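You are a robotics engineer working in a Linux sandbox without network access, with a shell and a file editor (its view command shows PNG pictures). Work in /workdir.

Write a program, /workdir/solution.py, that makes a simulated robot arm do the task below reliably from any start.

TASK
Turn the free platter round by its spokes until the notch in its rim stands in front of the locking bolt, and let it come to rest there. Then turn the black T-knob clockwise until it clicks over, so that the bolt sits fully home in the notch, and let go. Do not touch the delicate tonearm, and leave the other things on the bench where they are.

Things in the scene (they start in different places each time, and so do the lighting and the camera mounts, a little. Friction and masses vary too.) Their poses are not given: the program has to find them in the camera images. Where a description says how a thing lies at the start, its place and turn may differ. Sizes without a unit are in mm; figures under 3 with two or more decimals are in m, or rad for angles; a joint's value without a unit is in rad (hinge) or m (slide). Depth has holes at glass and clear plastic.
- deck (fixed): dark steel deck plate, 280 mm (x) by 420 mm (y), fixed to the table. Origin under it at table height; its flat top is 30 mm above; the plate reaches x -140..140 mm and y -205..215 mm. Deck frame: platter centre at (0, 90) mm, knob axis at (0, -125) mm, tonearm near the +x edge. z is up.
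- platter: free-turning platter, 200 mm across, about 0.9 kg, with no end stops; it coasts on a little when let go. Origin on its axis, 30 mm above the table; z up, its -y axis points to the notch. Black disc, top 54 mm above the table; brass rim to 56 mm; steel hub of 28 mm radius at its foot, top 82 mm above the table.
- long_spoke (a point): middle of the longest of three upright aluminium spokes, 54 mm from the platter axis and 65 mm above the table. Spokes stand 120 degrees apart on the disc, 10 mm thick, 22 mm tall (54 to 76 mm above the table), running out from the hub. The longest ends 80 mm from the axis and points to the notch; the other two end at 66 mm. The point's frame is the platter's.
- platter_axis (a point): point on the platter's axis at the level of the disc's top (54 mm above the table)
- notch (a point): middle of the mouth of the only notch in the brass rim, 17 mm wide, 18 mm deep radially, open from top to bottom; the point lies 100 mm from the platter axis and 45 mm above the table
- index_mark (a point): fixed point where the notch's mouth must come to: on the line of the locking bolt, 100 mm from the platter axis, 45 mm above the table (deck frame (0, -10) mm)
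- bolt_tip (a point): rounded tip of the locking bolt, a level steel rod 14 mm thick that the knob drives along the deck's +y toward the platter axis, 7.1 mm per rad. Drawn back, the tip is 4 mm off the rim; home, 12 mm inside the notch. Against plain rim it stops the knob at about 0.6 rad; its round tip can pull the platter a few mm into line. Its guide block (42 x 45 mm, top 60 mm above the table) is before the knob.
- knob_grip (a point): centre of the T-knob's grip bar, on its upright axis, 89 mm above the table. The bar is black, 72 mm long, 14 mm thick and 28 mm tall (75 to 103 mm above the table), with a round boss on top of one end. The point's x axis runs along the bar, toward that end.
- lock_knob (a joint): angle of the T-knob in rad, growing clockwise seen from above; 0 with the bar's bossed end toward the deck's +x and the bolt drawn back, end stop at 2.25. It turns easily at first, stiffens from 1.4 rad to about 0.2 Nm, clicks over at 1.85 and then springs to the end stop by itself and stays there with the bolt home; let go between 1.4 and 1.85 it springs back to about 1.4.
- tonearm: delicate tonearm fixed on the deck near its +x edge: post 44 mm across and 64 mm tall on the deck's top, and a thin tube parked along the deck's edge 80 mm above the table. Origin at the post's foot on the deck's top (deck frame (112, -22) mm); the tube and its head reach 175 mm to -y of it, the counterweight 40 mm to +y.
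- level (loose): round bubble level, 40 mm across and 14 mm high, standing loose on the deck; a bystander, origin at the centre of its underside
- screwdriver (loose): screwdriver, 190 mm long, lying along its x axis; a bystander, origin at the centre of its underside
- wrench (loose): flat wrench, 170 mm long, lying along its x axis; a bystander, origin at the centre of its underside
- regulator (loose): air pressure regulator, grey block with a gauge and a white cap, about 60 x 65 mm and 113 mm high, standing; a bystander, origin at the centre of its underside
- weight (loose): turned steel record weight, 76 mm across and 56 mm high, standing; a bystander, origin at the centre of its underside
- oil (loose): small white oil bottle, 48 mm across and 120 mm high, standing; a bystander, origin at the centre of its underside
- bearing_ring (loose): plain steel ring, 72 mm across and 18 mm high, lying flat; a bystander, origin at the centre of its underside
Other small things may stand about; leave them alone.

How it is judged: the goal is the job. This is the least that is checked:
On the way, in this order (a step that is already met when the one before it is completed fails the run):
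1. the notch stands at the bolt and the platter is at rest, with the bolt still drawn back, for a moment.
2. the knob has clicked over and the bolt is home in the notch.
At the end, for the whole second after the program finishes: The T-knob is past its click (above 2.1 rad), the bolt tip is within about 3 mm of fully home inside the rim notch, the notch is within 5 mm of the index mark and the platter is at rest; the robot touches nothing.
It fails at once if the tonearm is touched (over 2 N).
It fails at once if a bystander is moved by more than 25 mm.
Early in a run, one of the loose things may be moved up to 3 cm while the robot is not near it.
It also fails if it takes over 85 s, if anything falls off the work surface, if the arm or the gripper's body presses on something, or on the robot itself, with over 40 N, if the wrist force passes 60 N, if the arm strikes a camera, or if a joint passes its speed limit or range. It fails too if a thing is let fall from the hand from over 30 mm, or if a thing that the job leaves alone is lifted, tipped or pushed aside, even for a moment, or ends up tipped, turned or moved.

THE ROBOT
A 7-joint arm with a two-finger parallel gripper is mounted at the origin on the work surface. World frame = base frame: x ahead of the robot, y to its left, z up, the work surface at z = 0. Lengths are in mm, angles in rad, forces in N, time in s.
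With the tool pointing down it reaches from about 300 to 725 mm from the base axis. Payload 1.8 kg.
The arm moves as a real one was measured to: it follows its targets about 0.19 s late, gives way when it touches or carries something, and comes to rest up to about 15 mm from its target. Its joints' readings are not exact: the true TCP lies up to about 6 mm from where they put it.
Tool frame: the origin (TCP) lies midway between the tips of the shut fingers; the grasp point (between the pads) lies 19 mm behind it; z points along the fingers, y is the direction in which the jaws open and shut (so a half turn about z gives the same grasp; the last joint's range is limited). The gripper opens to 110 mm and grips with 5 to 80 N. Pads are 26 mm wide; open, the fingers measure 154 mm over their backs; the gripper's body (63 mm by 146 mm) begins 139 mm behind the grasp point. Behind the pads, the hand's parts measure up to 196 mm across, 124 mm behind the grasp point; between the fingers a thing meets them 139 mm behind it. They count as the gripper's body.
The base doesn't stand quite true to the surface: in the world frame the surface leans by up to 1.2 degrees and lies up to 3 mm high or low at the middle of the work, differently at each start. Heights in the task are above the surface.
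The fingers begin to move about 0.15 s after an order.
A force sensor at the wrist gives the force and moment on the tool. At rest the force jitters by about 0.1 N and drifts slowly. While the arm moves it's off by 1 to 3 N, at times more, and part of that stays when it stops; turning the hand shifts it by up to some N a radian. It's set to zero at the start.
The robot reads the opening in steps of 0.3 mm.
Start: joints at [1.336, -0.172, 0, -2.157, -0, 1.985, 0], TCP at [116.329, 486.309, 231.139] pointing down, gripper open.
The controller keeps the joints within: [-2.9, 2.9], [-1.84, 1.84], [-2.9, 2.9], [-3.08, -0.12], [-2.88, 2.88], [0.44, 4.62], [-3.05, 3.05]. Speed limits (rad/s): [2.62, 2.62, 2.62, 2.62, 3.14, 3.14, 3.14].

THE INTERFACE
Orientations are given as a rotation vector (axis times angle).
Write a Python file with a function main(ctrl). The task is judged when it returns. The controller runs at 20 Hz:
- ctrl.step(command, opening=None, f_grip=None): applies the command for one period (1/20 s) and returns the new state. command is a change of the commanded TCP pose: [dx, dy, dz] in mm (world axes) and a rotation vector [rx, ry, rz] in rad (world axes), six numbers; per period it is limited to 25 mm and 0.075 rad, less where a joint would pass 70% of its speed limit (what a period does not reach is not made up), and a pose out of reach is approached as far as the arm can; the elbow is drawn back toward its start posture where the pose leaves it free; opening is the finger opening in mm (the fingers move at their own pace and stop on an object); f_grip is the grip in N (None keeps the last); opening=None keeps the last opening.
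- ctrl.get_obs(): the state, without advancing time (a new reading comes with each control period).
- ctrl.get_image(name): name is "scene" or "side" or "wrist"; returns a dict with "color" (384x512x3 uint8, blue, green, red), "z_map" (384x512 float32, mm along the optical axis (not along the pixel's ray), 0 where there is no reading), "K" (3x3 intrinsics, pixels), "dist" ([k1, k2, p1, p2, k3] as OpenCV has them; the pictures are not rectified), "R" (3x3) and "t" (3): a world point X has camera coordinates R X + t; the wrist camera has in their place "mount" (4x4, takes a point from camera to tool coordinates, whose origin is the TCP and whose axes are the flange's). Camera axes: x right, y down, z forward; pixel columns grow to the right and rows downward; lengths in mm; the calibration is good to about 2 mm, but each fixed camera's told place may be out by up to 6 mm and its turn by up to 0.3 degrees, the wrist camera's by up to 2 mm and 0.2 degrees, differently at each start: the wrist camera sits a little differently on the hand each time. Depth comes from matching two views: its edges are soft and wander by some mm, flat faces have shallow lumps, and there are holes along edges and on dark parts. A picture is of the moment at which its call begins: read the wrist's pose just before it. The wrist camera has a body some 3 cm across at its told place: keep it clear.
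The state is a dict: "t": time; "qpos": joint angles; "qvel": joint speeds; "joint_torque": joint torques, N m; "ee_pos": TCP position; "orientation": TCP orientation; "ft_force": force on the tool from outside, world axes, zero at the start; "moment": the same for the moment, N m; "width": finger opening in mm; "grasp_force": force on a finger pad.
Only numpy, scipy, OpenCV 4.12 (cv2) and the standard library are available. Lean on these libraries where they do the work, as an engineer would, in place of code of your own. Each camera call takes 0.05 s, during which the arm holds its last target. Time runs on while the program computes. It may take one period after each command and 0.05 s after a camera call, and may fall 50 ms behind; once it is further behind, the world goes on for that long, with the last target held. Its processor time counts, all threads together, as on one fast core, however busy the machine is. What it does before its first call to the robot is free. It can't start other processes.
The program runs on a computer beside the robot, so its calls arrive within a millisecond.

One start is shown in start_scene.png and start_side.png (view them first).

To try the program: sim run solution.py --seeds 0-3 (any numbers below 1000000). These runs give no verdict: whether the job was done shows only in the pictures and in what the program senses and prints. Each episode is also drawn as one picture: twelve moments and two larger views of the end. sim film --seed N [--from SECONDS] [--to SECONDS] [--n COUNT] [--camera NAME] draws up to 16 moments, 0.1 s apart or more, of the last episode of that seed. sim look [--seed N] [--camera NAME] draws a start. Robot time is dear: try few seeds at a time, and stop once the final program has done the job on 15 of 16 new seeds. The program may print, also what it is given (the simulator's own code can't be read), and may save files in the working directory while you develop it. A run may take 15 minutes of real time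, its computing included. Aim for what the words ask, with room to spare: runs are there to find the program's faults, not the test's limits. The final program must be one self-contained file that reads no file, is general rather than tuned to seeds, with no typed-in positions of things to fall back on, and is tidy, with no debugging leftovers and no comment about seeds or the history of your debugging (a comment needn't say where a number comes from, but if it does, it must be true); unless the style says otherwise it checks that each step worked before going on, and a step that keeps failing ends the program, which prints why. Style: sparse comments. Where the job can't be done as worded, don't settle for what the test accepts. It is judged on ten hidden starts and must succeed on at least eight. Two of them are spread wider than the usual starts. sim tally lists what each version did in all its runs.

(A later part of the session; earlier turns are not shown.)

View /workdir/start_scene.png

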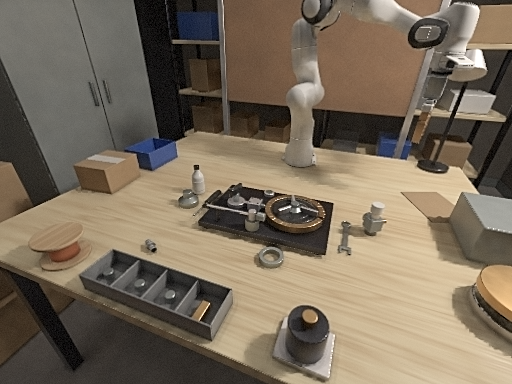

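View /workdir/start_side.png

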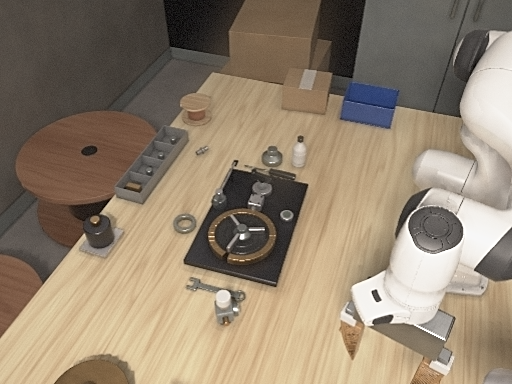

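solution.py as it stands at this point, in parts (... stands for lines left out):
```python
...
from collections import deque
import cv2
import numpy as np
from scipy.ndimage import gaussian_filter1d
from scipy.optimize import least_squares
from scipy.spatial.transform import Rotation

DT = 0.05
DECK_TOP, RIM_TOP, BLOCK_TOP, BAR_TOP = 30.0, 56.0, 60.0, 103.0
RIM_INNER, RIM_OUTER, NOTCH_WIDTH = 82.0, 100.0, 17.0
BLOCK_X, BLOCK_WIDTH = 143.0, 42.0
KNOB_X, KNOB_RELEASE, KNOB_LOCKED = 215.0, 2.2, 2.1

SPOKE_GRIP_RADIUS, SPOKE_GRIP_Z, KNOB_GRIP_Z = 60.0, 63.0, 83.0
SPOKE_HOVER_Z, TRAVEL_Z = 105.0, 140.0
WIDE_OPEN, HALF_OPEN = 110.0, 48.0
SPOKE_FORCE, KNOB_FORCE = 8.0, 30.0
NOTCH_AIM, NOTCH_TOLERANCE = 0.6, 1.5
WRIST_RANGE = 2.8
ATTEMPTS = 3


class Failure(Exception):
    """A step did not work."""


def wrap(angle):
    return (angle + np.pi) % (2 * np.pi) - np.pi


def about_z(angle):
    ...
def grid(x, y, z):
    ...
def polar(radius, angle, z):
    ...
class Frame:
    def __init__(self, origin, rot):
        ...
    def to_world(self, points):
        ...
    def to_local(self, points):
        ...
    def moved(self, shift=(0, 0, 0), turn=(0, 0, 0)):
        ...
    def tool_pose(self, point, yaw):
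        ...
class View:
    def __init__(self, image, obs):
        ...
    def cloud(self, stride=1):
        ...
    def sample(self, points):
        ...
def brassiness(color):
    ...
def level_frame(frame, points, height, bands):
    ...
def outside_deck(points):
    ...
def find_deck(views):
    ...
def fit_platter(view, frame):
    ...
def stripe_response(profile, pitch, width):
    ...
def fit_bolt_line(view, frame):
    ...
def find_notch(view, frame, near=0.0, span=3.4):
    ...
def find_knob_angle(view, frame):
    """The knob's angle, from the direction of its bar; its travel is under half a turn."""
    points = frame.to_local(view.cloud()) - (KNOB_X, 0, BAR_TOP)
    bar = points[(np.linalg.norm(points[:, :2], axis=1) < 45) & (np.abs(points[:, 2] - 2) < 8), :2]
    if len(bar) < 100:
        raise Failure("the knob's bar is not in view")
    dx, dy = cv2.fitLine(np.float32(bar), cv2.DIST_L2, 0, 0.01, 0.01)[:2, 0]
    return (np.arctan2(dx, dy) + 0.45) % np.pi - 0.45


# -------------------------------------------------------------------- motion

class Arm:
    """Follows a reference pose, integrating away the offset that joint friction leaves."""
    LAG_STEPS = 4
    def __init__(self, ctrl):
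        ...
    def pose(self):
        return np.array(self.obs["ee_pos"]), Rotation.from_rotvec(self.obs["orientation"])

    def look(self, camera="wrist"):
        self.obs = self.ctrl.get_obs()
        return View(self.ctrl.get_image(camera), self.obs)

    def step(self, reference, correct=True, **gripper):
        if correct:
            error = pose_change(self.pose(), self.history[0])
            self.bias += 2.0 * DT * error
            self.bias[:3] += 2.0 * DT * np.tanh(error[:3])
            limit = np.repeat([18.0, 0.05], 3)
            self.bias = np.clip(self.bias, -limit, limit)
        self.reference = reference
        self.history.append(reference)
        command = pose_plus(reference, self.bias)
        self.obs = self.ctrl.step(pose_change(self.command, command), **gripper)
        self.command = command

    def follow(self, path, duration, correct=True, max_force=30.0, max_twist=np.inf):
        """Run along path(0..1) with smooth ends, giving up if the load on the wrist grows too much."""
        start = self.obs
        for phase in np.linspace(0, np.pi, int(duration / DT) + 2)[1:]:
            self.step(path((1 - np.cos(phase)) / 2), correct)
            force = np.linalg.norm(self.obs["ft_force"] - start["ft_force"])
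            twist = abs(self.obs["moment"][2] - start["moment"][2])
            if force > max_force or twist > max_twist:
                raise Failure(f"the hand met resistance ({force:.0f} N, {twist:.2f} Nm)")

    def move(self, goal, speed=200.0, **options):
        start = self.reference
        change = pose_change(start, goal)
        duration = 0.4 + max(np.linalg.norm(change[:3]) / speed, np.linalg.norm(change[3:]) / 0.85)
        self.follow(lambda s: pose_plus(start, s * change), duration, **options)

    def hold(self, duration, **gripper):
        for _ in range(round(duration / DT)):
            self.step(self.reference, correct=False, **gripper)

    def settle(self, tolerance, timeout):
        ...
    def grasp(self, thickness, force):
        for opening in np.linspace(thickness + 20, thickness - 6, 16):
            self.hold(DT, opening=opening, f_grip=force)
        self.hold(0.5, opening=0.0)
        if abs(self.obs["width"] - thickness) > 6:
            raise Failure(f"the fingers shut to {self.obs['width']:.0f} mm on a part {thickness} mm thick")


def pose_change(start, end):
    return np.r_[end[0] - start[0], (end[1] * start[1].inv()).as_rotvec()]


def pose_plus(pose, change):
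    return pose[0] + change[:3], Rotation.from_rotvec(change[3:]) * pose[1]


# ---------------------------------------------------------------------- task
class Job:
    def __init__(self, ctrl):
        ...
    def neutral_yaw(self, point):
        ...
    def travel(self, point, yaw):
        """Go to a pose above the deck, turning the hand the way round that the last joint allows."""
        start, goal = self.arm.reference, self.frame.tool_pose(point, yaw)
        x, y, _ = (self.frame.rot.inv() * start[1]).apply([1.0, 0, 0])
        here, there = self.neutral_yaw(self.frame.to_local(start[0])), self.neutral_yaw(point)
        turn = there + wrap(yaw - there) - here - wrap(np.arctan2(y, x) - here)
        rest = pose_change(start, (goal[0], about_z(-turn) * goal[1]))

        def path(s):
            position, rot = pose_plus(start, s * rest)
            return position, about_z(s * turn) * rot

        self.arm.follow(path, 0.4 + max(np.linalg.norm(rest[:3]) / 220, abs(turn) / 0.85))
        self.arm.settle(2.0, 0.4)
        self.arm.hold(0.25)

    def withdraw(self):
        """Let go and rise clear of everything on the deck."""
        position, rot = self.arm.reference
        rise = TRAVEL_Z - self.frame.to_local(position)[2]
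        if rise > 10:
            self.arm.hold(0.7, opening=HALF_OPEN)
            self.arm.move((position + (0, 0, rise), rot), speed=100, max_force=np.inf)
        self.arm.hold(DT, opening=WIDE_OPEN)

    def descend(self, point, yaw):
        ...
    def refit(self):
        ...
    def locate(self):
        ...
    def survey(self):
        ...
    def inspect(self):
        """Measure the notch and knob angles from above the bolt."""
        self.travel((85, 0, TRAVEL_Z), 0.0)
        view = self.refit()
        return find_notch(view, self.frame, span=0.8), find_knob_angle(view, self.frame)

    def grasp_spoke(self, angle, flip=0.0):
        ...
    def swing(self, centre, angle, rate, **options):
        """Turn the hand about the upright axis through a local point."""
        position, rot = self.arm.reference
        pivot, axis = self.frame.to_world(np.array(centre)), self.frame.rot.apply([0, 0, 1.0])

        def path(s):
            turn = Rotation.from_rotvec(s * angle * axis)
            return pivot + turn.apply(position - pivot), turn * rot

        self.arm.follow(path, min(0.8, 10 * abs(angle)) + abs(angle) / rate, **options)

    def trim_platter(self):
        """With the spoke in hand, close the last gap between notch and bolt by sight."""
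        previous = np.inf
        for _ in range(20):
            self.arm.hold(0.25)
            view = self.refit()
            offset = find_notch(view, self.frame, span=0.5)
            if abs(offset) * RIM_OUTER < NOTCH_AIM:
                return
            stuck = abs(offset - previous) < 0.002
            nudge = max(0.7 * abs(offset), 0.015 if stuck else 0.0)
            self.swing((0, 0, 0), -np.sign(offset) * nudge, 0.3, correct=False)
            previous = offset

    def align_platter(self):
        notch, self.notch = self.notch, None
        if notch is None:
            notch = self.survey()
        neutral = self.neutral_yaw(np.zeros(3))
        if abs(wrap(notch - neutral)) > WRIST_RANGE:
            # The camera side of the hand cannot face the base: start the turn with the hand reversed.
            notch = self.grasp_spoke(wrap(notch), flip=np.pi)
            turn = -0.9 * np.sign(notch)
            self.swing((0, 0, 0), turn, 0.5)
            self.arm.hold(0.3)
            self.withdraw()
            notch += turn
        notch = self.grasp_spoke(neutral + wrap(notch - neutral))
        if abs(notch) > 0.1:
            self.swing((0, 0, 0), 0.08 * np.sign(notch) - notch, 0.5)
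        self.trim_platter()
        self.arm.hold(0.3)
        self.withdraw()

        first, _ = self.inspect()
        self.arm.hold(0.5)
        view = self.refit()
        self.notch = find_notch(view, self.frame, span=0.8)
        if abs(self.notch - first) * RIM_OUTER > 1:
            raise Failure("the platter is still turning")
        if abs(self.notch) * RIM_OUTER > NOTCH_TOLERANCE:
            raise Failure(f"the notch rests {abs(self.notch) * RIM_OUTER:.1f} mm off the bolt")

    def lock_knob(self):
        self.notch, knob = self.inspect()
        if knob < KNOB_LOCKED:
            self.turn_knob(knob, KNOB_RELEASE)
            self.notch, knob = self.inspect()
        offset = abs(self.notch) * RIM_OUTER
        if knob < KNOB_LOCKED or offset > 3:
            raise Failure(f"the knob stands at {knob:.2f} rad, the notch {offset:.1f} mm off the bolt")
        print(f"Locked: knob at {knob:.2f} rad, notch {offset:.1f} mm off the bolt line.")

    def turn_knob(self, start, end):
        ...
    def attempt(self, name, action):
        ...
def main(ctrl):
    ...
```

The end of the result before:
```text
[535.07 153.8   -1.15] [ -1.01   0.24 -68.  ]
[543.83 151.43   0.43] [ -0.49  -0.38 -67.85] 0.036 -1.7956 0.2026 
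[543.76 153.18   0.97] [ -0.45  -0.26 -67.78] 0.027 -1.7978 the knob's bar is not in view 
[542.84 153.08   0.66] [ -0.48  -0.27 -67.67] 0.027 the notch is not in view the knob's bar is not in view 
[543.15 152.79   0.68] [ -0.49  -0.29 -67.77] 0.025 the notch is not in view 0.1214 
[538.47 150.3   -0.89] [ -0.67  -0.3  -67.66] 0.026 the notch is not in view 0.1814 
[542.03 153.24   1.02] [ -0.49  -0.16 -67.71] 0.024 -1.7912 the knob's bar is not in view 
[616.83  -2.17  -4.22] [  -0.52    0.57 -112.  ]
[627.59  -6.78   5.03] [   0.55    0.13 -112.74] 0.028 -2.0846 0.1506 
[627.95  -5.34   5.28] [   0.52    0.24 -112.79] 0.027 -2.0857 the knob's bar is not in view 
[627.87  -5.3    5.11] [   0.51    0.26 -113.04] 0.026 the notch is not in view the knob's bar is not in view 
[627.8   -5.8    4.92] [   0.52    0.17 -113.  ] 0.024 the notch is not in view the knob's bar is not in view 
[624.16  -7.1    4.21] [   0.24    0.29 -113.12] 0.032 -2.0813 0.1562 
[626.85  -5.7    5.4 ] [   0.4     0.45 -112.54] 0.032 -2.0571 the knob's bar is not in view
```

```bash
cd /workdir; sed -i 's/self.travel((85, 0, TRAVEL_Z), 0.0)/self.travel((115, 0, 165), 0.0)/' solution.py; cat solution.py dbg.txt > dev.py; sim run dev.py --seeds 0-1
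```

```text
seed 0: ran (10.8 s, 0.45 s of it while the program computed)
  peaks (forces smoothed over 0.04 s; joint_speed as a share of its limit): {'wrist_N': 2.5, 'joint_speed': 0.6}
  printed:
    aligning the platter: too little depth on the supporting surface
    aligning the platter: too little depth on the supporting surface
    aligning the platter: too little depth on the supporting surface
    Stopped: aligning the platter failed 3 times.
    notch 
    knob 
    d/r_215140.pkl   q7 3.06
seed 1: ran (48.25 s, 0.5 s of it while the program computed)
  peaks (forces smoothed over 0.04 s; joint_speed as a share of its limit): {'wrist_N': 5.41, 'joint_speed': 0.39}
  printed:
    Locked: knob at 2.25 rad, notch 0.1 mm off the bolt line.
    notch 4.1:-179.3 18.6:-88.9 24.9:-4.5 25.6:-1.8 26.1:-0.8 26.5:-0.2 30.2:-0.2 30.7:-0.2 31.9:-0.1 46.8:-0.1
    knob 30.2:0.198 31.9:0.191 46.8:2.247
    d/r_187850.pkl [542.51 151.88   1.14] -68.0 q7 2.3
seed 0 drawn, picture: /workdir/pics/film_5_0.png
seed 1 drawn, picture: /workdir/pics/film_5_1.png
2 run
```

View /workdir/pics/film_5_1.png

```bash
cd /workdir; cat > l.py <<'E'
from solution import *
import pickle,sys
np.set_printoptions(suppress=True,precision=2,linewidth=190,floatmode='fixed',sign=' ')
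L,V,EV=pickle.load(open(sys.argv[1],'rb'))
a,b,s=map(float,sys.argv[2:5])
for o,p,r,bias in L[::int(s)]:
    if a<=o['t']<=b:print('%.2f'%o['t'],o['ee_pos'].round(),'e',o['ee_pos']-p,100*(Rotation.from_rotvec(o['orientation'])*Rotation.from_rotvec(r).inv()).as_rotvec(),'b',bias[:3],'F',o['ft_force'],'%.2f w%.1f g%.0f q7 %.2f'%(o['moment'][2],o['width'],o['grasp_force'],o['qpos'][6]))
for e in EV:
    if a<=e[2]<=b:print(e[0],e[1],'%.1f'%e[2],e[3],np.degrees(e[4]),e[5])
E
python3 l.py d/r_215140.pkl 0 6 8; python3 l.py d/r_187850.pkl 0 60 8
```

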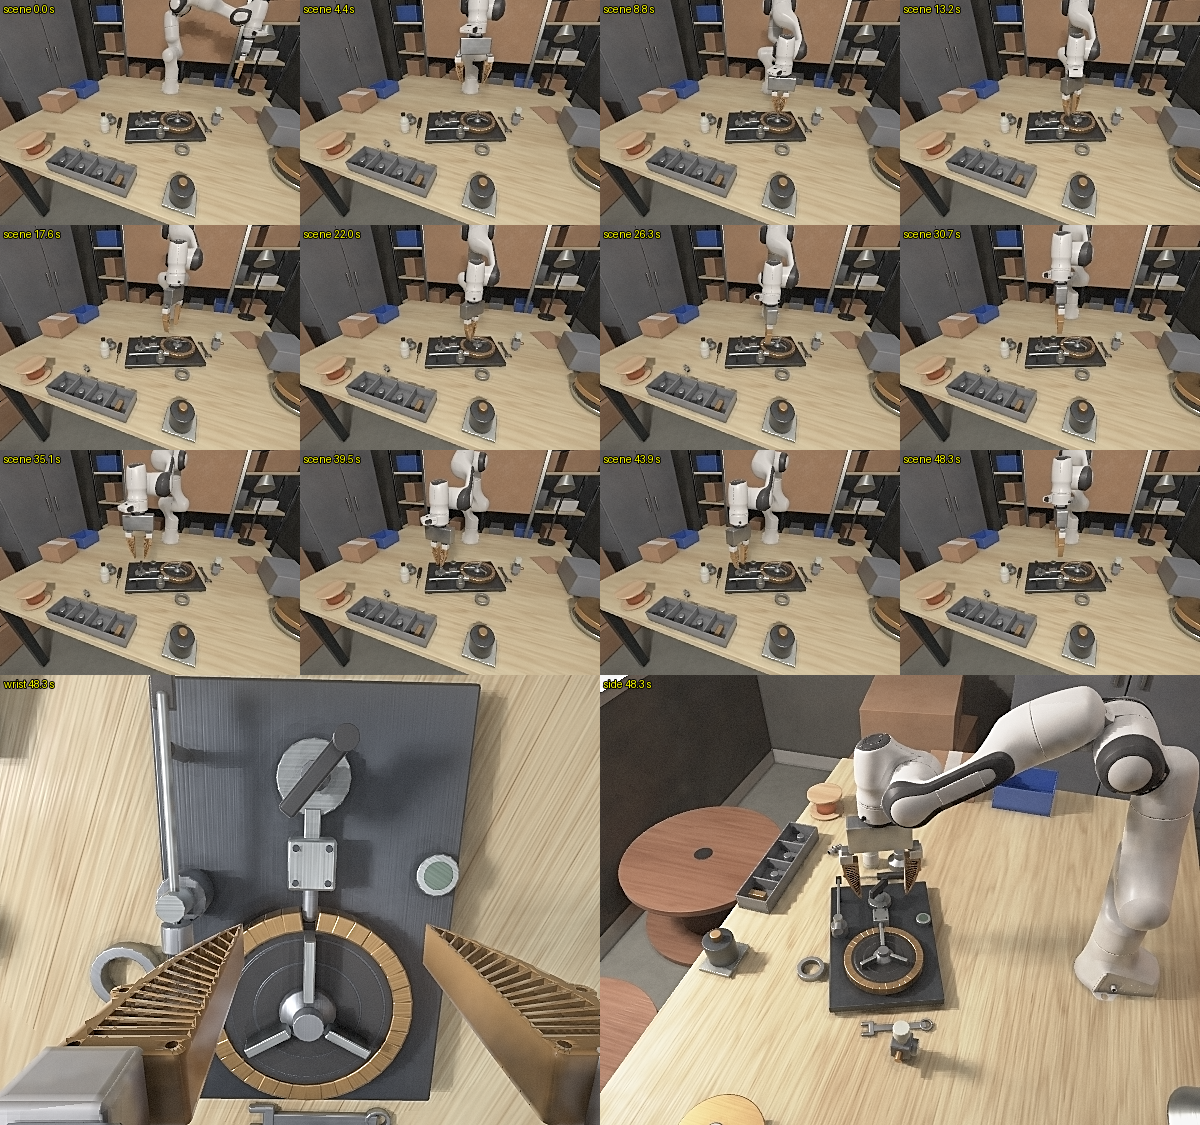

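```text
0.60 [ 117.00  487.00  232.00] e [-0.09  0.10  0.00] [ 0.00  0.00 -0.08] b [-0.00 -0.00  0.00] F [-0.06 -0.11  0.06] -0.00 w110.4 g0 q7 -0.00
1.00 [ 119.00  486.00  232.00] e [-4.46  7.01 -0.21] [ 0.03  0.04 -5.02] b [ 0.44 -0.76  0.03] F [-0.12  0.26 -0.39] -0.00 w110.4 g0 q7 -0.02
1.40 [ 132.00  475.00  232.00] e [-7.20 14.92 -1.09] [ 0.02  0.54 -9.42] b [ 1.39 -5.91  0.67] F [-0.81  1.55 -0.62] -0.01 w110.4 g0 q7 -0.18
1.80 [ 154.00  447.00  234.00] e [-9.92 15.71  0.21] [  0.44   0.33 -12.74] b [  1.67 -11.03   1.12] F [-2.58  0.62 -0.23] -0.01 w110.4 g0 q7 -0.46
2.20 [ 184.00  410.00  234.00] e [-11.82  17.38  -0.60] [  0.82  -0.28 -15.39] b [  0.75 -13.92   0.42] F [-4.55 -0.62  0.20] -0.01 w110.4 g0 q7 -0.84
2.60 [ 219.00  364.00  235.00] e [-14.55  17.49  -0.67] [  0.30  -0.28 -17.49] b [ -0.47 -15.18   1.14] F [-5.27 -2.49 -0.24] -0.02 w110.4 g0 q7 -1.31
3.00 [ 260.00  314.00  237.00] e [-16.27  18.55  -0.09] [  0.14  -0.17 -19.54] b [ -0.89 -13.91   0.71] F [-6.51 -5.25  0.63] -0.04 w110.4 g0 q7 -1.84
3.40 [ 305.00  261.00  238.00] e [-16.96  19.41  -0.82] [  0.08  -0.10 -20.62] b [ -1.10 -12.50   0.56] F [-6.38 -6.52  0.75] -0.05 w110.4 g0 q7 -2.42
3.80 [ 352.00  200.00  237.00] e [-15.29  12.09  -3.76] [ -1.80  -1.36 -21.50] b [ -0.82 -10.50   2.14] F [-3.51 -8.92 -0.11] -0.07 w110.4 g0 q7 -2.98
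4.20 [ 386.00  136.00  262.00] e [-24.81   0.24  20.23] [-11.54  -7.19 -31.03] b [-1.44  2.30 -4.64] F [ -1.76 -10.56   1.08] -0.11 w110.4 g0 q7 -3.06
4.60 [ 386.00  144.00  302.00] e [-64.17  55.85  58.95] [ -9.48 -15.90 -42.40] b [ 15.43   6.04 -18.00] F [-2.00 -7.62  2.04] -0.13 w110.4 g0 q7 -3.06
5.00 [ 339.00  144.00  329.00] e [-145.64   95.88   84.63] [ -2.72  -2.86 -49.52] b [ 18.00 -18.00 -18.00] F [  1.52 -10.81   0.95] -0.10 w110.4 g0 q7 -3.06
5.40 [ 278.00  133.00  347.00] e [-232.74  116.34  102.08] [ -0.33  -1.44 -51.88] b [ 18.00 -18.00 -18.00] F [ 0.18 -8.29 -1.19] -0.09 w110.4 g0 q7 -3.06
5.80 [ 236.00  122.00  355.00] e [-292.96  126.72  109.01] [  0.98  -1.73 -51.08] b [ 18.00 -18.00 -18.00] F [ 2.20 -8.65  0.33] -0.09 w110.4 g0 q7 -3.06
0.56 [ 117.00  487.00  232.00] e [-0.28  0.29 -0.02] [-0.00 -0.00  0.07] b [-0.00 -0.00 -0.00] F [-0.00  0.14  0.15] -0.00 w110.4 g0 q7 0.00
0.96 [ 125.00  484.00  232.00] e [-13.50  19.94  -1.17] [ 0.11  0.13  3.76] b [ 0.67 -1.69  0.14] F [-0.01  0.75 -0.45] 0.00 w110.4 g0 q7 0.00
1.36 [ 169.00  444.00  233.00] e [-21.48  35.27  -2.11] [ 0.72  0.53  6.39] b [  1.91 -10.71   1.84] F [ 0.15  0.48  0.55] 0.00 w110.4 g0 q7 0.00
1.76 [ 237.00  364.00  239.00] e [-26.73  32.91   0.14] [ 0.68 -0.24  7.77] b [ -0.65 -17.78   1.57] F [-1.91 -0.41 -0.00] 0.01 w110.4 g0 q7 -0.00
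2.16 [ 313.00  275.00  242.00] e [-30.80  28.95  -1.08] [ 0.77 -0.96  7.10] b [ -1.73 -16.64  -0.09] F [-0.14  0.64 -0.55] 0.01 w110.4 g0 q7 -0.01
2.56 [ 383.00  191.00  244.00] e [-33.36  22.16  -1.88] [ 1.70 -1.53  6.36] b [  2.62 -12.24   1.82] F [-2.01  0.16 -1.21] 0.00 w110.4 g0 q7 -0.06
2.96 [ 453.00  125.00  250.00] e [-15.41  10.86   0.98] [-1.08 -2.32  4.19] b [ 7.09 -7.86  0.11] F [-3.64 -1.26  0.27] -0.01 w110.4 g0 q7 -0.10
3.36 [ 491.00   90.00  247.00] e [ 1.66 -1.99 -2.55] [-2.49 -0.32  0.51] b [ 3.41 -1.37  0.37] F [-3.29 -0.52 -0.11] 0.00 w110.4 g0 q7 -0.13
3.76 [ 495.00   89.00  249.00] e [ 5.73 -2.32 -1.10] [-1.19  0.59 -0.92] b [-2.46  3.80  2.80] F [-2.50 -0.09 -0.43] -0.00 w110.4 g0 q7 -0.14
4.21 [ 494.00   92.00  250.00] e [ 4.81 -0.56  3.03] [-0.82  0.63  0.07] b [-4.26  3.75  3.03] F [-2.70 -0.39 -0.09] 0.00 w110.4 g0 q7 -0.15
4.61 [ 486.00  103.00  231.00] e [ -1.14 -16.75  39.68] [ 0.14  2.38  8.22] b [-6.67  4.78 -1.54] F [-1.94 -1.15  1.91] 0.01 w110.4 g0 q7 -0.11
5.01 [ 480.00  139.00  153.00] e [-4.06 -3.46 10.23] [-0.02  1.31  4.47] b [ -3.31   6.74 -10.20] F [-3.99  0.21 -0.22] -0.01 w110.4 g0 q7 0.09
5.41 [ 482.00  143.00  131.00] e [ -1.90  -0.15 -10.09] [-0.45  0.98 -1.02] b [ 0.95  4.38 -3.65] F [-3.67 -0.34 -0.24] -0.01 w110.4 g0 q7 0.15
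5.86 [ 485.00  142.00  136.00] e [ 1.07 -1.65 -5.47] [-0.12  0.09 -1.53] b [ 1.05  4.69 -1.88] F [-3.54 -0.16  0.12] -0.01 w110.4 g0 q7 0.15
6.26 [ 485.00  143.00  136.00] e [ 0.77 -0.11  3.10] [-0.16  0.01 -1.21] b [-0.31  6.15  2.69] F [-3.72  0.21  0.26] -0.01 w48.2 g0 q7 0.15
6.66 [ 484.00  145.00  131.00] e [  0.31   0.68  16.71] [ 0.02 -0.41 -1.13] b [-1.18  5.16 -0.86] F [-3.70 -0.30  0.49] -0.01 w47.9 g0 q7 0.15
7.06 [ 482.00  144.00  102.00] e [-1.21 -0.60 10.17] [-0.06 -0.18 -0.87] b [-0.23  4.78 -6.75] F [-3.37 -0.30 -0.33] -0.01 w47.9 g0 q7 0.14
7.46 [ 484.00  145.00   78.00] e [ 0.37 -0.16  4.51] [-0.09  0.15 -0.18] b [ 0.67  5.28 -6.31] F [-3.33 -0.12  0.54] -0.01 w47.9 g0 q7 0.13
7.86 [ 484.00  145.00   66.00] e [ 0.43  0.17  0.80] [-0.06  0.19  0.03] b [-0.16  4.95 -4.67] F [-3.52  0.00 -0.05] -0.01 w47.9 g0 q7 0.13
8.26 [ 483.00  145.00   64.00] e [ 0.06  0.01 -0.78] [-0.01  0.16  0.01] b [-0.30  4.87 -4.39] F [-3.32 -0.21  0.30] -0.01 w28.6 g0 q7 0.13
8.66 [ 483.00  145.00   64.00] e [ 0.05  0.13 -0.79] [ 0.03  0.17  0.01] b [-0.30  4.87 -4.39] F [-3.41 -0.17  0.32] -0.01 w13.7 g0 q7 0.13
9.06 [ 483.00  145.00   64.00] e [ 0.04  0.17 -0.80] [ 0.10  0.19 -0.04] b [-0.30  4.87 -4.39] F [-3.60 -0.16  0.58] -0.01 w9.1 g8 q7 0.13
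9.46 [ 483.00  145.00   64.00] e [-0.10  0.91 -0.82] [ 0.12  0.20 -1.22] b [-0.32  4.73 -3.80] F [-3.53 -0.10  0.47] -0.02 w9.1 g8 q7 0.13
9.86 [ 484.00  143.00   64.00] e [-0.70  3.70 -0.95] [ 0.11  0.21 -5.56] b [-0.32  3.83 -2.57] F [-5.74 -0.93  3.52] -0.02 w9.1 g8 q7 0.07
10.26 [ 486.00  134.00   64.00] e [-2.00  4.41 -0.99] [ 0.10  0.22 -8.34] b [-0.18  2.53 -1.20] F [-3.54 -0.76  3.11] 0.01 w9.1 g8 q7 -0.09
10.66 [ 491.00  123.00   64.00] e [-3.54  4.27 -0.79] [ 0.28 -0.34 -8.96] b [ 0.56  2.00  0.05] F [-1.14 -0.04 -3.25] -0.03 w9.1 g8 q7 -0.32
11.06 [ 499.00  113.00   64.00] e [-4.38  3.26 -0.88] [ 0.46 -1.07 -7.57] b [ 2.07  1.33  1.25] F [-1.30  0.22 -2.65] -0.03 w9.1 g8 q7 -0.56
11.46 [ 508.00  105.00   64.00] e [-2.21  0.55 -0.98] [ 0.48 -1.35 -4.31] b [ 2.96  1.83  2.58] F [-1.11 -0.97 -2.39] 0.01 w9.1 g8 q7 -0.75
11.86 [ 513.00  102.00   64.00] e [-0.78 -0.60 -1.01] [ 0.23 -0.21 -0.40] b [ 3.08  3.18  3.98] F [-1.52 -1.64 -2.37] 0.00 w9.1 g8 q7 -0.86
12.26 [ 513.00  102.00   64.00] e [ 0.02 -1.07 -1.02] [ 0.16  0.28  1.29] b [ 3.11  3.35  4.16] F [-1.27 -1.90 -2.59] -0.01 w9.1 g8 q7 -0.88
12.66 [ 519.00  106.00   69.00] e [ 5.82  3.24  3.65] [ 0.44 -0.83  1.88] b [ 3.11  3.35  4.16] F [-0.70 -0.06  0.66] 0.01 w47.9 g0 q7 -0.88
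13.06 [ 520.00  106.00   69.00] e [ 6.10  3.20  0.96] [ 0.46 -0.87  1.86] b [ 0.97  2.06  2.69] F [-0.80 -0.13  0.33] 0.00 w47.9 g0 q7 -0.88
13.46 [ 517.00  103.00   76.00] e [  3.17   0.81 -23.14] [ 0.20  0.58  1.51] b [-3.68 -0.47  3.53] F [-0.60 -0.76 -0.42] 0.01 w47.9 g0 q7 -0.88
13.86 [ 515.00  103.00  122.00] e [  1.66   0.30 -12.23] [ 0.47  0.30  1.35] b [-6.55 -1.14 10.15] F [-0.21 -0.22 -0.71] 0.01 w47.9 g0 q7 -0.88
14.26 [ 512.00  103.00  148.00] e [-1.00  0.84  6.24] [ 0.73 -0.48  0.96] b [-7.06 -1.73  7.42] F [-0.73 -0.51  0.71] 0.00 w47.9 g0 q7 -0.87
14.66 [ 512.00  103.00  148.00] e [-1.47  0.49  5.68] [ 0.61 -0.29  6.52] b [-5.39 -2.95  1.67] F [-0.54 -0.35  0.23] 0.02 w109.8 g0 q7 -0.82
15.06 [ 510.00  102.00  142.00] e [-3.32 -0.45  0.30] [  0.26   0.77  12.28] b [-2.85 -3.00 -1.84] F [-1.19 -0.06  0.21] 0.02 w110.1 g0 q7 -0.63
15.46 [ 510.00  102.00  141.00] e [-3.83 -0.53 -1.08] [  0.02   1.18  16.31] b [ 0.90 -2.21 -0.81] F [-2.61 -0.60  0.09] 0.00 w110.1 g0 q7 -0.31
15.86 [ 511.00  102.00  143.00] e [-2.18 -0.37  0.42] [-0.04  1.10 18.51] b [ 4.20 -1.54 -0.14] F [-4.20 -0.18  0.16] -0.01 w110.1 g0 q7 0.10
16.26 [ 513.00  103.00  143.00] e [-0.74 -0.32  0.93] [-0.02  0.91 19.55] b [ 6.40 -0.94 -1.07] F [-4.39  1.65  0.14] -0.02 w110.1 g0 q7 0.57
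16.66 [ 515.00  103.00  143.00] e [ 1.48  0.17  1.09] [  0.05   0.29  18.90] b [ 5.74 -0.83 -2.65] F [-5.46  2.03  0.21] -0.06 w110.1 g0 q7 1.05
17.06 [ 515.00  103.00  142.00] e [ 1.38  0.26  0.29] [  0.06   0.15  16.13] b [ 3.74 -1.24 -3.68] F [-5.07  3.90 -0.27] -0.07 w110.1 g0 q7 1.50
17.46 [ 514.00  103.00  141.00] e [ 0.02  0.03 -0.95] [  0.04   0.11  11.50] b [ 2.65 -1.53 -3.25] F [-3.77  4.91  0.47] -0.09 w110.1 g0 q7 1.88
17.86 [ 514.00  103.00  141.00] e [-0.03 -0.11 -0.97] [ 0.00 -0.12  5.50] b [ 2.65 -1.51 -1.88] F [-2.37  5.72  0.59] -0.10 w110.1 g0 q7 2.15
18.26 [ 514.00  103.00  141.00] e [-0.03 -0.18 -0.98] [-0.05 -0.22 -0.70] b [ 2.67 -1.29 -0.50] F [-2.50  5.63  0.29] -0.11 w110.1 g0 q7 2.29
18.71 [ 514.00  103.00  141.00] e [-0.01 -0.21 -0.86] [-0.06 -0.23 -2.28] b [ 2.68 -1.21 -0.16] F [-2.94  5.45  0.11] -0.11 w110.1 g0 q7 2.30
19.11 [ 514.00  103.00  141.00] e [-0.25  0.40  7.08] [-0.03 -0.22 -2.27] b [ 2.75 -1.02  0.25] F [-2.99  5.33  0.17] -0.10 w48.2 g0 q7 2.30
19.51 [ 514.00  103.00  128.00] e [-0.57  0.82 11.87] [-0.14 -0.07 -1.93] b [ 3.53 -1.69 -4.39] F [-2.78  6.01  0.33] -0.11 w47.9 g0 q7 2.30
19.91 [ 515.00  102.00  101.00] e [-0.04  0.18  7.51] [-0.13  0.10 -0.61] b [ 3.83 -2.28 -6.05] F [-2.75  5.86  0.06] -0.10 w47.9 g0 q7 2.28
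20.31 [ 515.00  101.00   81.00] e [ 0.02  0.05  5.93] [-0.08  0.09 -0.07] b [ 3.51 -1.88 -4.75] F [-2.98  5.62 -0.42] -0.10 w47.9 g0 q7 2.28
20.71 [ 515.00  101.00   67.00] e [-0.16  0.14  1.68] [-0.07  0.09  0.03] b [ 3.50 -1.89 -4.41] F [-2.80  5.53  0.34] -0.10 w47.9 g0 q7 2.28
21.11 [ 516.00  100.00   64.00] e [ 0.08 -0.11 -1.13] [-0.08  0.12  0.04] b [ 3.56 -1.92 -4.07] F [-2.99  5.53  0.11] -0.10 w32.1 g0 q7 2.28
21.51 [ 516.00  100.00   64.00] e [ 0.11 -0.11 -1.14] [-0.08  0.11  0.04] b [ 3.56 -1.92 -4.07] F [-2.96  5.52  0.08] -0.10 w15.5 g0 q7 2.28
21.91 [ 516.00  100.00   63.00] e [ 0.12 -0.15 -1.30] [-0.10  0.07  0.30] b [ 3.56 -1.92 -4.07] F [-4.16  5.71  1.53] -0.03 w9.1 g8 q7 2.27
22.31 [ 516.00  100.00   63.00] e [-0.26  0.08 -1.29] [-0.10  0.06 -0.39] b [ 3.48 -1.83 -3.42] F [-4.04  5.71  1.45] -0.04 w9.1 g8 q7 2.27
22.71 [ 516.00  100.00   64.00] e [-4.48  1.96 -1.15] [-0.10 -0.11 -5.06] b [ 4.28 -2.12 -1.71] F [-2.70  6.56 -1.32] -0.11 w9.1 g8 q7 2.23
23.11 [ 524.00   97.00   63.00] e [-6.39  1.94 -1.17] [ 0.08 -0.86 -8.20] b [ 7.23 -3.59 -0.12] F [-3.77  7.46 -2.93] -0.11 w9.1 g8 q7 2.08
23.51 [ 538.00   94.00   63.00] e [-4.34  0.67 -1.28] [ 0.33 -1.42 -8.26] b [ 8.33 -4.31  1.57] F [-5.01  6.29 -1.87] -0.02 w9.1 g8 q7 1.87
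23.91 [ 550.00   94.00   63.00] e [-4.06  0.03 -1.36] [ 0.35 -0.33 -6.72] b [ 8.42 -4.96  3.34] F [-6.03  6.14 -2.44] -0.04 w9.1 g8 q7 1.66
24.31 [ 559.00   95.00   63.00] e [-2.00  0.10 -1.40] [ 0.24  0.26 -3.14] b [ 8.55 -5.82  5.18] F [-5.57  5.40 -2.83] -0.05 w9.1 g8 q7 1.51
24.71 [ 563.00   97.00   63.00] e [ 0.29  0.74 -1.40] [ 0.18  0.36  1.02] b [ 8.36 -6.61  6.57] F [-6.22  6.46 -3.77] -0.05 w9.1 g8 q7 1.44
25.16 [ 563.00   97.00   63.00] e [-0.60  0.41 -1.39] [ 0.17  0.35  0.10] b [ 8.36 -6.61  6.57] F [-6.11  6.43 -3.76] -0.08 w9.1 g8 q7 1.43
25.56 [ 564.00   97.00   63.00] e [ 0.07  0.61 -1.40] [ 0.20  0.38  1.38] b [ 8.36 -6.61  6.57] F [-6.42  6.60 -3.87] -0.07 w9.1 g8 q7 1.40
26.01 [ 565.00   97.00   63.00] e [-0.10  0.52 -1.40] [ 0.20  0.39  1.29] b [ 8.36 -6.61  6.57] F [-6.47  6.94 -3.71] -0.07 w9.1 g8 q7 1.39
26.46 [ 565.00   97.00   63.00] e [-0.03  0.53 -1.41] [ 0.20  0.41  1.49] b [ 8.36 -6.61  6.57] F [-6.55  6.78 -3.90] -0.07 w9.1 g8 q7 1.38
26.91 [ 565.00   97.00   63.00] e [ 0.07  0.59 -1.41] [ 0.20  0.41  1.66] b [ 8.36 -6.61  6.57] F [-6.53  6.44 -3.74] -0.07 w9.1 g8 q7 1.38
27.31 [ 575.00   93.00   70.00] e [ 9.78 -3.57  5.35] [ 0.04 -1.23  1.40] b [ 8.36 -6.61  6.57] F [-4.70  3.46  0.37] -0.07 w47.9 g0 q7 1.38
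27.71 [ 575.00   93.00   70.00] e [10.10 -3.81  2.75] [ 0.03 -1.26  1.39] b [ 4.98 -5.17  4.55] F [-4.79  3.88  0.11] -0.09 w47.9 g0 q7 1.38
28.11 [ 570.00   94.00   75.00] e [  5.00  -2.71 -22.28] [-0.26  0.23  1.73] b [-2.33 -1.41  4.07] F [-4.23  4.19 -0.33] -0.08 w47.9 g0 q7 1.38
28.51 [ 567.00   96.00  121.00] e [  1.75  -1.01 -11.68] [-0.48  0.03  1.77] b [-5.86  0.68 10.23] F [-3.47  3.83  1.59] -0.08 w47.9 g0 q7 1.38
28.91 [ 565.00   96.00  147.00] e [-1.76  1.50  4.76] [-0.52 -0.62  0.51] b [-6.50  1.87  7.28] F [-4.93  3.80  0.47] -0.08 w47.9 g0 q7 1.39
29.31 [ 569.00   78.00  154.00] e [-14.07  21.05  -7.47] [-0.99 -0.32 -3.04] b [-3.36  0.29  3.57] F [-5.71  3.87 -0.02] -0.08 w109.8 g0 q7 1.37
29.71 [ 588.00   39.00  171.00] e [ 0.27 -8.83  4.55] [-1.34 -0.68 -1.14] b [ 1.57 -0.01  1.05] F [-4.06  2.93  0.70] -0.07 w110.1 g0 q7 1.28
30.11 [ 589.00   44.00  164.00] e [ 1.72 -3.82 -2.02] [-0.70  0.32  0.04] b [ 0.70  3.82 -0.73] F [-5.08  3.67  0.31] -0.09 w110.1 g0 q7 1.27
30.56 [ 589.00   45.00  165.00] e [ 2.14 -3.08 -1.67] [-0.65  0.24  0.12] b [ 0.70  3.82 -0.73] F [-4.78  3.89  0.19] -0.07 w110.1 g0 q7 1.27
31.01 [ 589.00   46.00  165.00] e [ 2.21 -1.36 -1.28] [-0.46  0.18  0.29] b [-0.85  5.70  0.57] F [-4.73  3.70  0.09] -0.07 w110.1 g0 q7 1.27
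31.41 [ 589.00   47.00  165.00] e [ 2.19  0.44 -1.02] [-0.17  0.16  0.35] b [-3.36  6.65  2.26] F [-4.75  3.48  0.31] -0.07 w110.1 g0 q7 1.27
31.81 [ 589.00   47.00  165.00] e [ 2.16  0.76 -1.02] [-0.07  0.17  0.29] b [-4.62  6.24  2.97] F [-4.98  3.60  0.11] -0.08 w110.1 g0 q7 1.27
32.26 [ 589.00   46.00  165.00] e [-0.37  5.90  0.69] [-0.15  0.16 -7.11] b [-6.74  5.12  4.16] F [-5.57  3.70  0.34] -0.08 w110.1 g0 q7 1.24
32.66 [ 591.00   28.00  165.00] e [-7.73  9.16  6.15] [ -0.29   0.21 -16.33] b [-6.15  3.50  2.89] F [-4.85  2.95 -0.08] -0.07 w110.1 g0 q7 0.99
33.06 [ 594.00    2.00  157.00] e [-15.12  10.49   6.14] [ -0.30   1.09 -18.23] b [ 0.98  4.35 -1.45] F [-5.98  1.30  0.49] -0.05 w110.1 g0 q7 0.55
33.46 [611.00 -24.00 147.00] e [-8.17  9.82  1.94] [  0.32   1.26 -12.90] b [ 8.73  3.20 -3.40] F [-3.47  0.89  0.28] -0.03 w110.1 g0 q7 0.09
33.86 [625.00 -42.00 141.00] e [ 0.24  3.89 -0.25] [ 1.00  0.46 -3.16] b [10.47  1.42 -2.20] F [-3.09  0.06  0.16] -0.01 w110.1 g0 q7 -0.22
34.26 [627.00 -45.00 141.00] e [ 2.67  1.11 -0.36] [ 1.09  0.11  2.70] b [ 7.97  0.02 -1.28] F [-3.28 -0.18  0.32] -0.01 w110.1 g0 q7 -0.29
34.71 [628.00 -45.00 141.00] e [ 2.86  1.09 -0.32] [ 1.09  0.06  2.69] b [ 7.23 -0.36 -1.14] F [-3.44 -0.44  0.35] -0.01 w110.1 g0 q7 -0.29
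35.11 [628.00 -45.00 141.00] e [ 2.95  1.14  0.80] [ 1.09  0.05  2.70] b [ 6.07 -0.93 -0.96] F [-3.36 -0.27  0.38] -0.01 w48.8 g0 q7 -0.29
35.51 [628.00 -46.00 138.00] e [  3.98   1.14  10.71] [ 1.05 -0.31  2.03] b [ 2.68 -2.45 -2.65] F [-2.91 -0.72  0.96] -0.01 w47.9 g0 q7 -0.29
35.91 [623.00 -48.00 116.00] e [ 0.62 -0.24  8.81] [ 0.57 -0.10  0.37] b [ 0.33 -2.92 -6.20] F [-3.66 -0.10  0.95] -0.01 w47.9 g0 q7 -0.27
36.31 [621.00 -48.00  94.00] e [-0.42  0.44  4.50] [ 0.11  0.11 -0.07] b [ 1.26 -2.54 -5.44] F [-3.15 -0.26 -0.29] -0.00 w47.9 g0 q7 -0.26
36.71 [621.00 -48.00  83.00] e [ 0.13 -0.11 -0.02] [-0.01  0.11 -0.14] b [ 1.84 -2.87 -4.30] F [-3.20 -0.40  0.32] -0.01 w47.9 g0 q7 -0.26
37.11 [621.00 -49.00  83.00] e [ 0.30 -0.28 -0.64] [-0.07  0.08 -0.14] b [ 1.84 -2.87 -4.30] F [-3.33 -0.27  0.44] -0.01 w28.0 g0 q7 -0.26
37.51 [621.00 -48.00  83.00] e [ 0.29 -0.20 -0.64] [-0.12  0.08 -0.11] b [ 1.84 -2.87 -4.30] F [-3.71  2.27  1.30] -0.02 w14.0 g2 q7 -0.26
37.91 [621.00 -48.00  82.00] e [ 0.29  0.20 -0.68] [-0.25  0.10  0.06] b [ 1.84 -2.87 -4.30] F [-4.30  0.28  1.64] 0.01 w12.0 g30 q7 -0.26
38.31 [621.00 -48.00  82.00] e [ 0.27  0.18 -0.70] [-0.25  0.12  1.67] b [ 1.84 -2.87 -4.30] F [-4.20  0.18  1.62] 0.02 w12.0 g30 q7 -0.25
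38.71 [621.00 -48.00  82.00] e [ 0.28  0.19 -0.68] [-0.44  0.17  4.96] b [ 1.84 -2.87 -4.30] F [-4.69  0.96  2.12] 0.01 w12.0 g30 q7 -0.20
39.11 [621.00 -48.00  82.00] e [ 0.29  0.21 -0.66] [-0.82  0.25  8.10] b [ 1.84 -2.87 -4.30] F [-4.99  2.05  1.92] 0.02 w12.0 g30 q7 -0.09
39.51 [621.00 -48.00  83.00] e [ 0.28  0.23 -0.61] [-1.34  0.35 10.82] b [ 1.84 -2.87 -4.30] F [-5.00  2.61  1.34] -0.00 w12.0 g30 q7 0.08
39.91 [621.00 -48.00  83.00] e [ 0.23  0.36 -0.57] [-1.52  0.41 12.71] b [ 1.84 -2.87 -4.30] F [-4.03  2.63 -0.33] -0.00 w12.0 g30 q7 0.29
40.31 [621.00 -48.00  83.00] e [ 0.30  0.52 -0.58] [-1.49  0.41 13.71] b [ 1.84 -2.87 -4.30] F [-4.01  4.30  0.09] -0.01 w12.0 g30 q7 0.53
40.71 [621.00 -48.00  83.00] e [ 0.43  0.69 -0.57] [-1.46  0.38 13.86] b [ 1.84 -2.87 -4.30] F [-4.74  4.67 -0.76] -0.03 w12.0 g30 q7 0.78
41.11 [621.00 -47.00  83.00] e [ 0.51  0.78 -0.56] [-1.48  0.33 13.50] b [ 1.84 -2.87 -4.30] F [-4.31  5.81  0.39] 0.12 w12.0 g30 q7 1.02
41.51 [621.00 -47.00  83.00] e [ 0.57  0.81 -0.55] [-1.53  0.28 12.47] b [ 1.84 -2.87 -4.30] F [-3.69  6.10  0.10] 0.12 w12.0 g30 q7 1.25
41.91 [621.00 -48.00  83.00] e [ 0.74  0.74 -0.59] [-1.50  0.17  9.53] b [ 1.84 -2.87 -4.30] F [-3.79  7.30  0.11] -0.12 w12.0 g30 q7 1.45
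42.31 [622.00 -48.00  83.00] e [ 0.91  0.75 -0.58] [-1.51  0.05  6.07] b [ 1.84 -2.87 -4.30] F [-2.23  7.30  0.63] -0.25 w12.0 g30 q7 1.61
42.71 [622.00 -48.00  83.00] e [ 1.02  0.72 -0.59] [-1.55 -0.03  2.72] b [ 1.84 -2.87 -4.30] F [-2.78  7.86  0.03] -0.25 w12.0 g30 q7 1.70
43.11 [622.00 -47.00  83.00] e [ 1.07  0.79 -0.58] [-1.56 -0.08  0.41] b [ 1.84 -2.87 -4.30] F [-2.98  7.29 -0.22] -0.23 w12.0 g30 q7 1.73
43.51 [621.00 -48.00  82.00] e [ 0.76  0.03 -1.04] [-1.29 -0.05 -0.05] b [ 1.84 -2.87 -4.30] F [-3.88  5.78  0.48] -0.10 w36.5 g0 q7 1.73
43.91 [621.00 -50.00  82.00] e [ 0.14 -2.08 -1.58] [-0.91  0.03 -0.55] b [ 1.84 -2.87 -4.30] F [-3.61  4.86  0.34] -0.10 w47.9 g0 q7 1.73
44.31 [621.00 -49.00  82.00] e [  0.33  -0.50 -16.97] [-0.52 -0.03 -0.43] b [ 1.63 -1.53 -1.94] F [-3.77  5.37 -0.40] -0.10 w47.9 g0 q7 1.73
44.71 [626.00 -48.00 113.00] e [  5.36   0.29 -19.16] [-0.21 -1.87 -0.24] b [-1.74 -1.22  7.04] F [-4.29  5.28 -0.74] -0.09 w47.9 g0 q7 1.73
45.11 [622.00 -48.00 147.00] e [ 1.79 -1.49  6.05] [ 0.07 -1.26 -1.31] b [-4.89 -1.80  7.82] F [-3.97  5.15  0.82] -0.10 w47.9 g0 q7 1.73
45.51 [618.00 -32.00 146.00] e [ 12.48 -20.74  -4.03] [ -0.16  -0.19 -14.98] b [-6.71 -0.43  2.96] F [-4.36  4.13  0.45] -0.10 w109.8 g0 q7 1.66
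45.91 [ 600.00   21.00  156.00] e [ 11.86 -13.86  -5.92] [  0.45   0.38 -12.90] b [-13.50   2.13   5.46] F [-4.76  3.92 -0.16] -0.09 w110.1 g0 q7 1.43
46.31 [ 579.00   50.00  169.00] e [-4.29  4.71  4.17] [ 0.16  0.09  1.49] b [-14.99  -1.54   4.11] F [-5.62  4.11  0.48] -0.08 w110.1 g0 q7 1.27
46.71 [ 576.00   45.00  167.00] e [-7.48  0.11  2.23] [-0.19  0.60  2.37] b [-11.53  -3.96   1.78] F [-4.60  3.28 -0.03] -0.07 w110.1 g0 q7 1.25
fit_platter 2 4.1 [ 542.51  151.88    1.14] [ -0.61   0.05 -68.00] None
fit_bolt_line 2 4.1 [ 542.51  151.88    1.14] [ -0.61   0.06 -67.85] None
find_notch 2 4.1 [ 542.51  151.88    1.14] [ -0.61   0.06 -67.85] -1.793406593406599
fit_platter 3 5.7 [ 542.17  154.73    1.71] [ -0.50   0.15 -67.85] None
fit_platter 4 18.6 [ 544.06  152.51    1.11] [ -0.61   0.02 -67.85] None
find_notch 4 18.6 [ 544.06  152.51    1.11] [ -0.61   0.02 -67.85] -0.8890109890109965
fit_platter 5 24.9 [ 542.69  153.54    0.77] [ -0.52   0.04 -67.85] None
fit_bolt_line 5 24.9 [ 542.69  153.54    0.77] [ -0.52   0.04 -67.66] None
find_notch 5 24.9 [ 542.69  153.54    0.77] [ -0.52   0.04 -67.66] -0.04505494505494667
fit_platter 6 25.6 [ 542.71  153.48    0.70] [ -0.54   0.02 -67.66] None
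fit_bolt_line 6 25.6 [ 542.71  153.48    0.70] [ -0.54   0.02 -67.63] None
find_notch 6 25.6 [ 542.71  153.48    0.70] [ -0.54   0.02 -67.63] -0.017582417582419296
fit_platter 7 26.1 [ 542.71  153.49    0.69] [ -0.54   0.02 -67.63] None
fit_bolt_line 7 26.1 [ 542.71  153.49    0.69] [ -0.54   0.02 -67.63] None
find_notch 7 26.1 [ 542.71  153.49    0.69] [ -0.54   0.02 -67.63] -0.007692307692309441
fit_platter 8 26.5 [ 542.66  153.52    0.74] [ -0.52   0.04 -67.63] None
fit_bolt_line 8 26.5 [ 542.66  153.52    0.74] [ -0.52   0.04 -67.61] None
find_notch 8 26.5 [ 542.66  153.52    0.74] [ -0.52   0.04 -67.61] -0.0021978021978039664
fit_platter 9 30.2 [542.52 151.37  -0.06] [ -0.68   0.02 -67.61] None
fit_bolt_line 9 30.2 [542.52 151.37  -0.06] [ -0.68   0.02 -67.71] None
find_notch 9 30.2 [542.52 151.37  -0.06] [ -0.68   0.02 -67.71] -0.0021978021978050766
find_knob_angle 9 30.2 [542.52 151.37  -0.06] [ -0.68   0.02 -67.71] 0.1978926
fit_platter 10 30.7 [542.47 151.41  -0.14] [ -0.68   0.01 -67.71] None
fit_bolt_line 10 30.7 [542.47 151.41  -0.14] [ -0.68   0.01 -67.69] None
find_notch 10 30.7 [542.47 151.41  -0.14] [ -0.68   0.01 -67.69] -0.0021978021978050766
fit_platter 11 31.9 [542.64 151.33  -0.04] [ -0.68   0.03 -67.69] None
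fit_bolt_line 11 31.9 [542.64 151.33  -0.04] [ -0.68   0.03 -67.82] None
find_notch 11 31.9 [542.64 151.33  -0.04] [ -0.68   0.03 -67.82] -0.0010989010989039816
find_knob_angle 11 31.9 [542.64 151.33  -0.04] [ -0.68   0.03 -67.82] 0.19082683
fit_platter 12 34.6 [538.75 150.04  -1.00] [ -0.75   0.11 -67.82] None
fit_platter 13 46.8 [ 542.84  151.62    0.06] [ -0.65   0.04 -67.82] None
fit_bolt_line 13 46.8 [ 542.84  151.62    0.06] [ -0.65   0.04 -67.92] None
find_notch 13 46.8 [ 542.84  151.62    0.06] [ -0.65   0.04 -67.92] -0.0010989010989039816
find_knob_angle 13 46.8 [ 542.84  151.62    0.06] [ -0.65   0.04 -67.92] 2.246764
```

```bash
cd /workdir; cat > p.py <<'E'
s=open('solution.py').read()
def R(a,b,n=1):
    global s
    assert s.count(a)>=1,a
    s=s.replace(a,b)
R("SPOKE_HOVER_Z, TRAVEL_Z = 105.0, 140.0","TRAVEL_Z = 140.0")
R("ATTEMPTS = 3\n","""ATTEMPTS = 3

# Tool axes (three of position, three of rotation) along which tracking errors are corrected.
ALL_AXES, NO_AXES, ACROSS_SPOKE = np.ones(6), np.zeros(6), np.array([0, 1, 0, 0, 0, 1])
""")
R("turn = there + wrap(yaw - there) - here - wrap(np.arctan2(y, x) - here)","turn = wrap(there - here) + wrap(yaw - there) - wrap(np.arctan2(y, x) - here)")
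R("LAG_STEPS = 4","LAG_STEPS = 5")
R("""    def step(self, reference, correct=True, **gripper):
        if correct:
            error = pose_change(self.pose(), self.history[0])
            self.bias += 2.0 * DT * error
            self.bias[:3] += 2.0 * DT * np.tanh(error[:3])
            limit = np.repeat([18.0, 0.05], 3)
            self.bias = np.clip(self.bias, -limit, limit)
""","""    def step(self, reference, correct=ALL_AXES, **gripper):
        tool = np.kron(np.eye(2), reference[1].as_matrix())
        error = tool @ (correct * (pose_change(self.pose(), self.history[0]) @ tool))
        error[:3] += np.tanh(error[:3])  # small errors would take too long to break the friction
        self.bias = np.clip(self.bias + self.GAIN * DT * error, -self.MAX_BIAS, self.MAX_BIAS)
""")
R("    LAG_STEPS = 5\n","    LAG_STEPS, GAIN = 5, 2.0\n    MAX_BIAS = np.repeat([18.0, 0.05], 3)\n")
R("correct=True","correct=ALL_AXES");R("correct=False","correct=NO_AXES")
R("""thick")


def pose_change""","""thick")

    def release(self):
        \"\"\"Take the strain off the arm, so that it does not spring aside, and open the fingers.\"\"\"
        self.reference, self.bias = self.pose(), pose_change(self.pose(), self.command)
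        for _ in range(6):
            self.bias *= 0.6
            self.hold(DT)
        for opening in np.geomspace(max(self.obs["width"], 5.0), HALF_OPEN, 10):
            self.hold(DT, opening=opening)
        self.hold(0.3)


def pose_change""")
R("self.arm.hold(0.7, opening=HALF_OPEN)\n            self.arm.move((position + (0, 0, rise), rot), speed=100, max_force=np.inf)",
  "self.arm.release()\n            self.arm.move(pose_plus(self.arm.reference, (0, 0, rise, 0, 0, 0)), 80, max_force=np.inf)")
R("""        position, rot = self.arm.reference
        rise = TRAVEL_Z - self.frame.to_local(position)[2]""","""        rise = TRAVEL_Z - self.frame.to_local(self.arm.reference[0])[2]""")
R("speed=200.0, **","speed, **")
R("0.4 + max(np.linalg.norm(rest[:3]) / 220","0.7 + max(np.linalg.norm(rest[:3]) / 220")
R("self.swing((0, 0, 0), turn, 0.5)","self.swing((0, 0, 0), turn, 0.5, correct=ACROSS_SPOKE)")
R("- notch, 0.5)","- notch, 0.5, correct=ACROSS_SPOKE)")
R("""            stuck = abs(offset - previous) < 0.002
            nudge = max(0.7 * abs(offset), 0.015 if stuck else 0.0)
            self.swing((0, 0, 0), -np.sign(offset) * nudge, 0.3, correct=NO_AXES)
""","""            if abs(offset - previous) < 0.002:  # the joints are sticking: lean a little harder
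                self.arm.bias[:3] -= self.frame.rot.apply([0, np.sign(offset), 0])
            else:
                self.swing((0, 0, 0), -0.7 * offset, 0.3, correct=NO_AXES)
""")
R("for _ in range(20):","for _ in range(25):")
R("""        if knob < KNOB_LOCKED:
            self.turn_knob""","""        if abs(self.notch) * RIM_OUTER > 2 * NOTCH_TOLERANCE:
            if knob > KNOB_CLEAR:
                self.turn_knob(knob, 0.15)
            self.align_platter()
            self.notch, knob = self.inspect()
        if knob < KNOB_LOCKED:
            self.turn_knob""")
R("offset > 3:","offset > 2 * NOTCH_TOLERANCE:")
R("KNOB_X, KNOB_RELEASE, KNOB_LOCKED = 215.0, 2.2, 2.1","KNOB_X = 215.0\nKNOB_CLEAR, KNOB_LOCKED, KNOB_RELEASE = 0.4, 2.1, 2.2")
open('solution.py','w').write(s)
E
python3 p.py; cat solution.py dbg.txt > dev.py; sim run dev.py --seeds 0,2,3,4 || sim run dev.py --seeds 2-4
```

```text
seed 0: ran (48.1 s, 0.6 s of it while the program computed)
  peaks (forces smoothed over 0.04 s; joint_speed as a share of its limit): {'wrist_N': 7.18, 'joint_speed': 0.33}
  printed:
    Locked: knob at 2.25 rad, notch 0.1 mm off the bolt line.
    notch 4.7:-206.5 8.9:421.9 21.8:10.8 23.2:2.9 23.8:0.8 24.2:0.2 28.7:0.4 29.2:0.3 30.7:0.2 46.7:-0.1
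    knob 28.7:0.154 30.7:0.155 46.7:2.252
    d/r_215140.pkl [627.47  -6.27   6.12] -112.0 q7 2.19
seed 2: ran (50.01 s, 0.51 s of it while the program computed)
  peaks (forces smoothed over 0.04 s; joint_speed as a share of its limit): {'wrist_N': 7.36, 'joint_speed': 0.35}
  printed:
    Locked: knob at 2.23 rad, notch 0.1 mm off the bolt line.
    notch 4.1:-143.5 9.0:484.5 23.8:11.0 25.1:2.9 25.7:0.7 26.1:-0.0 30.7:0.4 31.2:0.3 32.7:0.3 48.6:0.1
    knob 30.7:0.198 32.7:0.198 48.6:2.234
    d/r_238270.pkl [607.53 131.27   4.28] -108.0 q7 2.7
seed 3: ran (40.94 s, 0.54 s of it while the program computed)
  peaks (forces smoothed over 0.04 s; joint_speed as a share of its limit): {'wrist_N': 8.03, 'joint_speed': 0.34}
  printed:
    Locked: knob at 2.25 rad, notch 0.1 mm off the bolt line.
    notch 4.6:-103.8 8.7:-103.7 15.4:-6.7 16.3:-2.1 16.8:-0.8 17.2:-0.2 21.5:-0.3 22.0:-0.2 23.1:-0.1 39.5:-0.1
    knob 21.5:0.064 23.1:0.071 39.5:2.254
    d/r_228956.pkl [597.94  91.81   2.6 ] -88.0 q7 2.64
seed 4: ran (45.88 s, 0.48 s of it while the program computed)
  peaks (forces smoothed over 0.04 s; joint_speed as a share of its limit): {'wrist_N': 6.78, 'joint_speed': 0.33}
  printed:
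    Locked: knob at 2.24 rad, notch 0.2 mm off the bolt line.
    notch 4.4:-274.6 7.8:354.3 19.4:10.2 20.7:2.9 21.3:0.7 21.7:0.1 26.2:0.5 26.8:0.8 28.2:0.7 44.5:0.2
    knob 26.2:0.082 28.2:0.077 44.5:2.245
    d/r_188631.pkl [614.89  48.91   1.8 ] -108.0 q7 2.25
seed 0 drawn, picture: /workdir/pics/film_9_0.png
seed 2 drawn, picture: /workdir/pics/film_9_2.png
seed 3 drawn, picture: /workdir/pics/film_9_3.png
seed 4 drawn, picture: /workdir/pics/film_9_4.png
4 run
```

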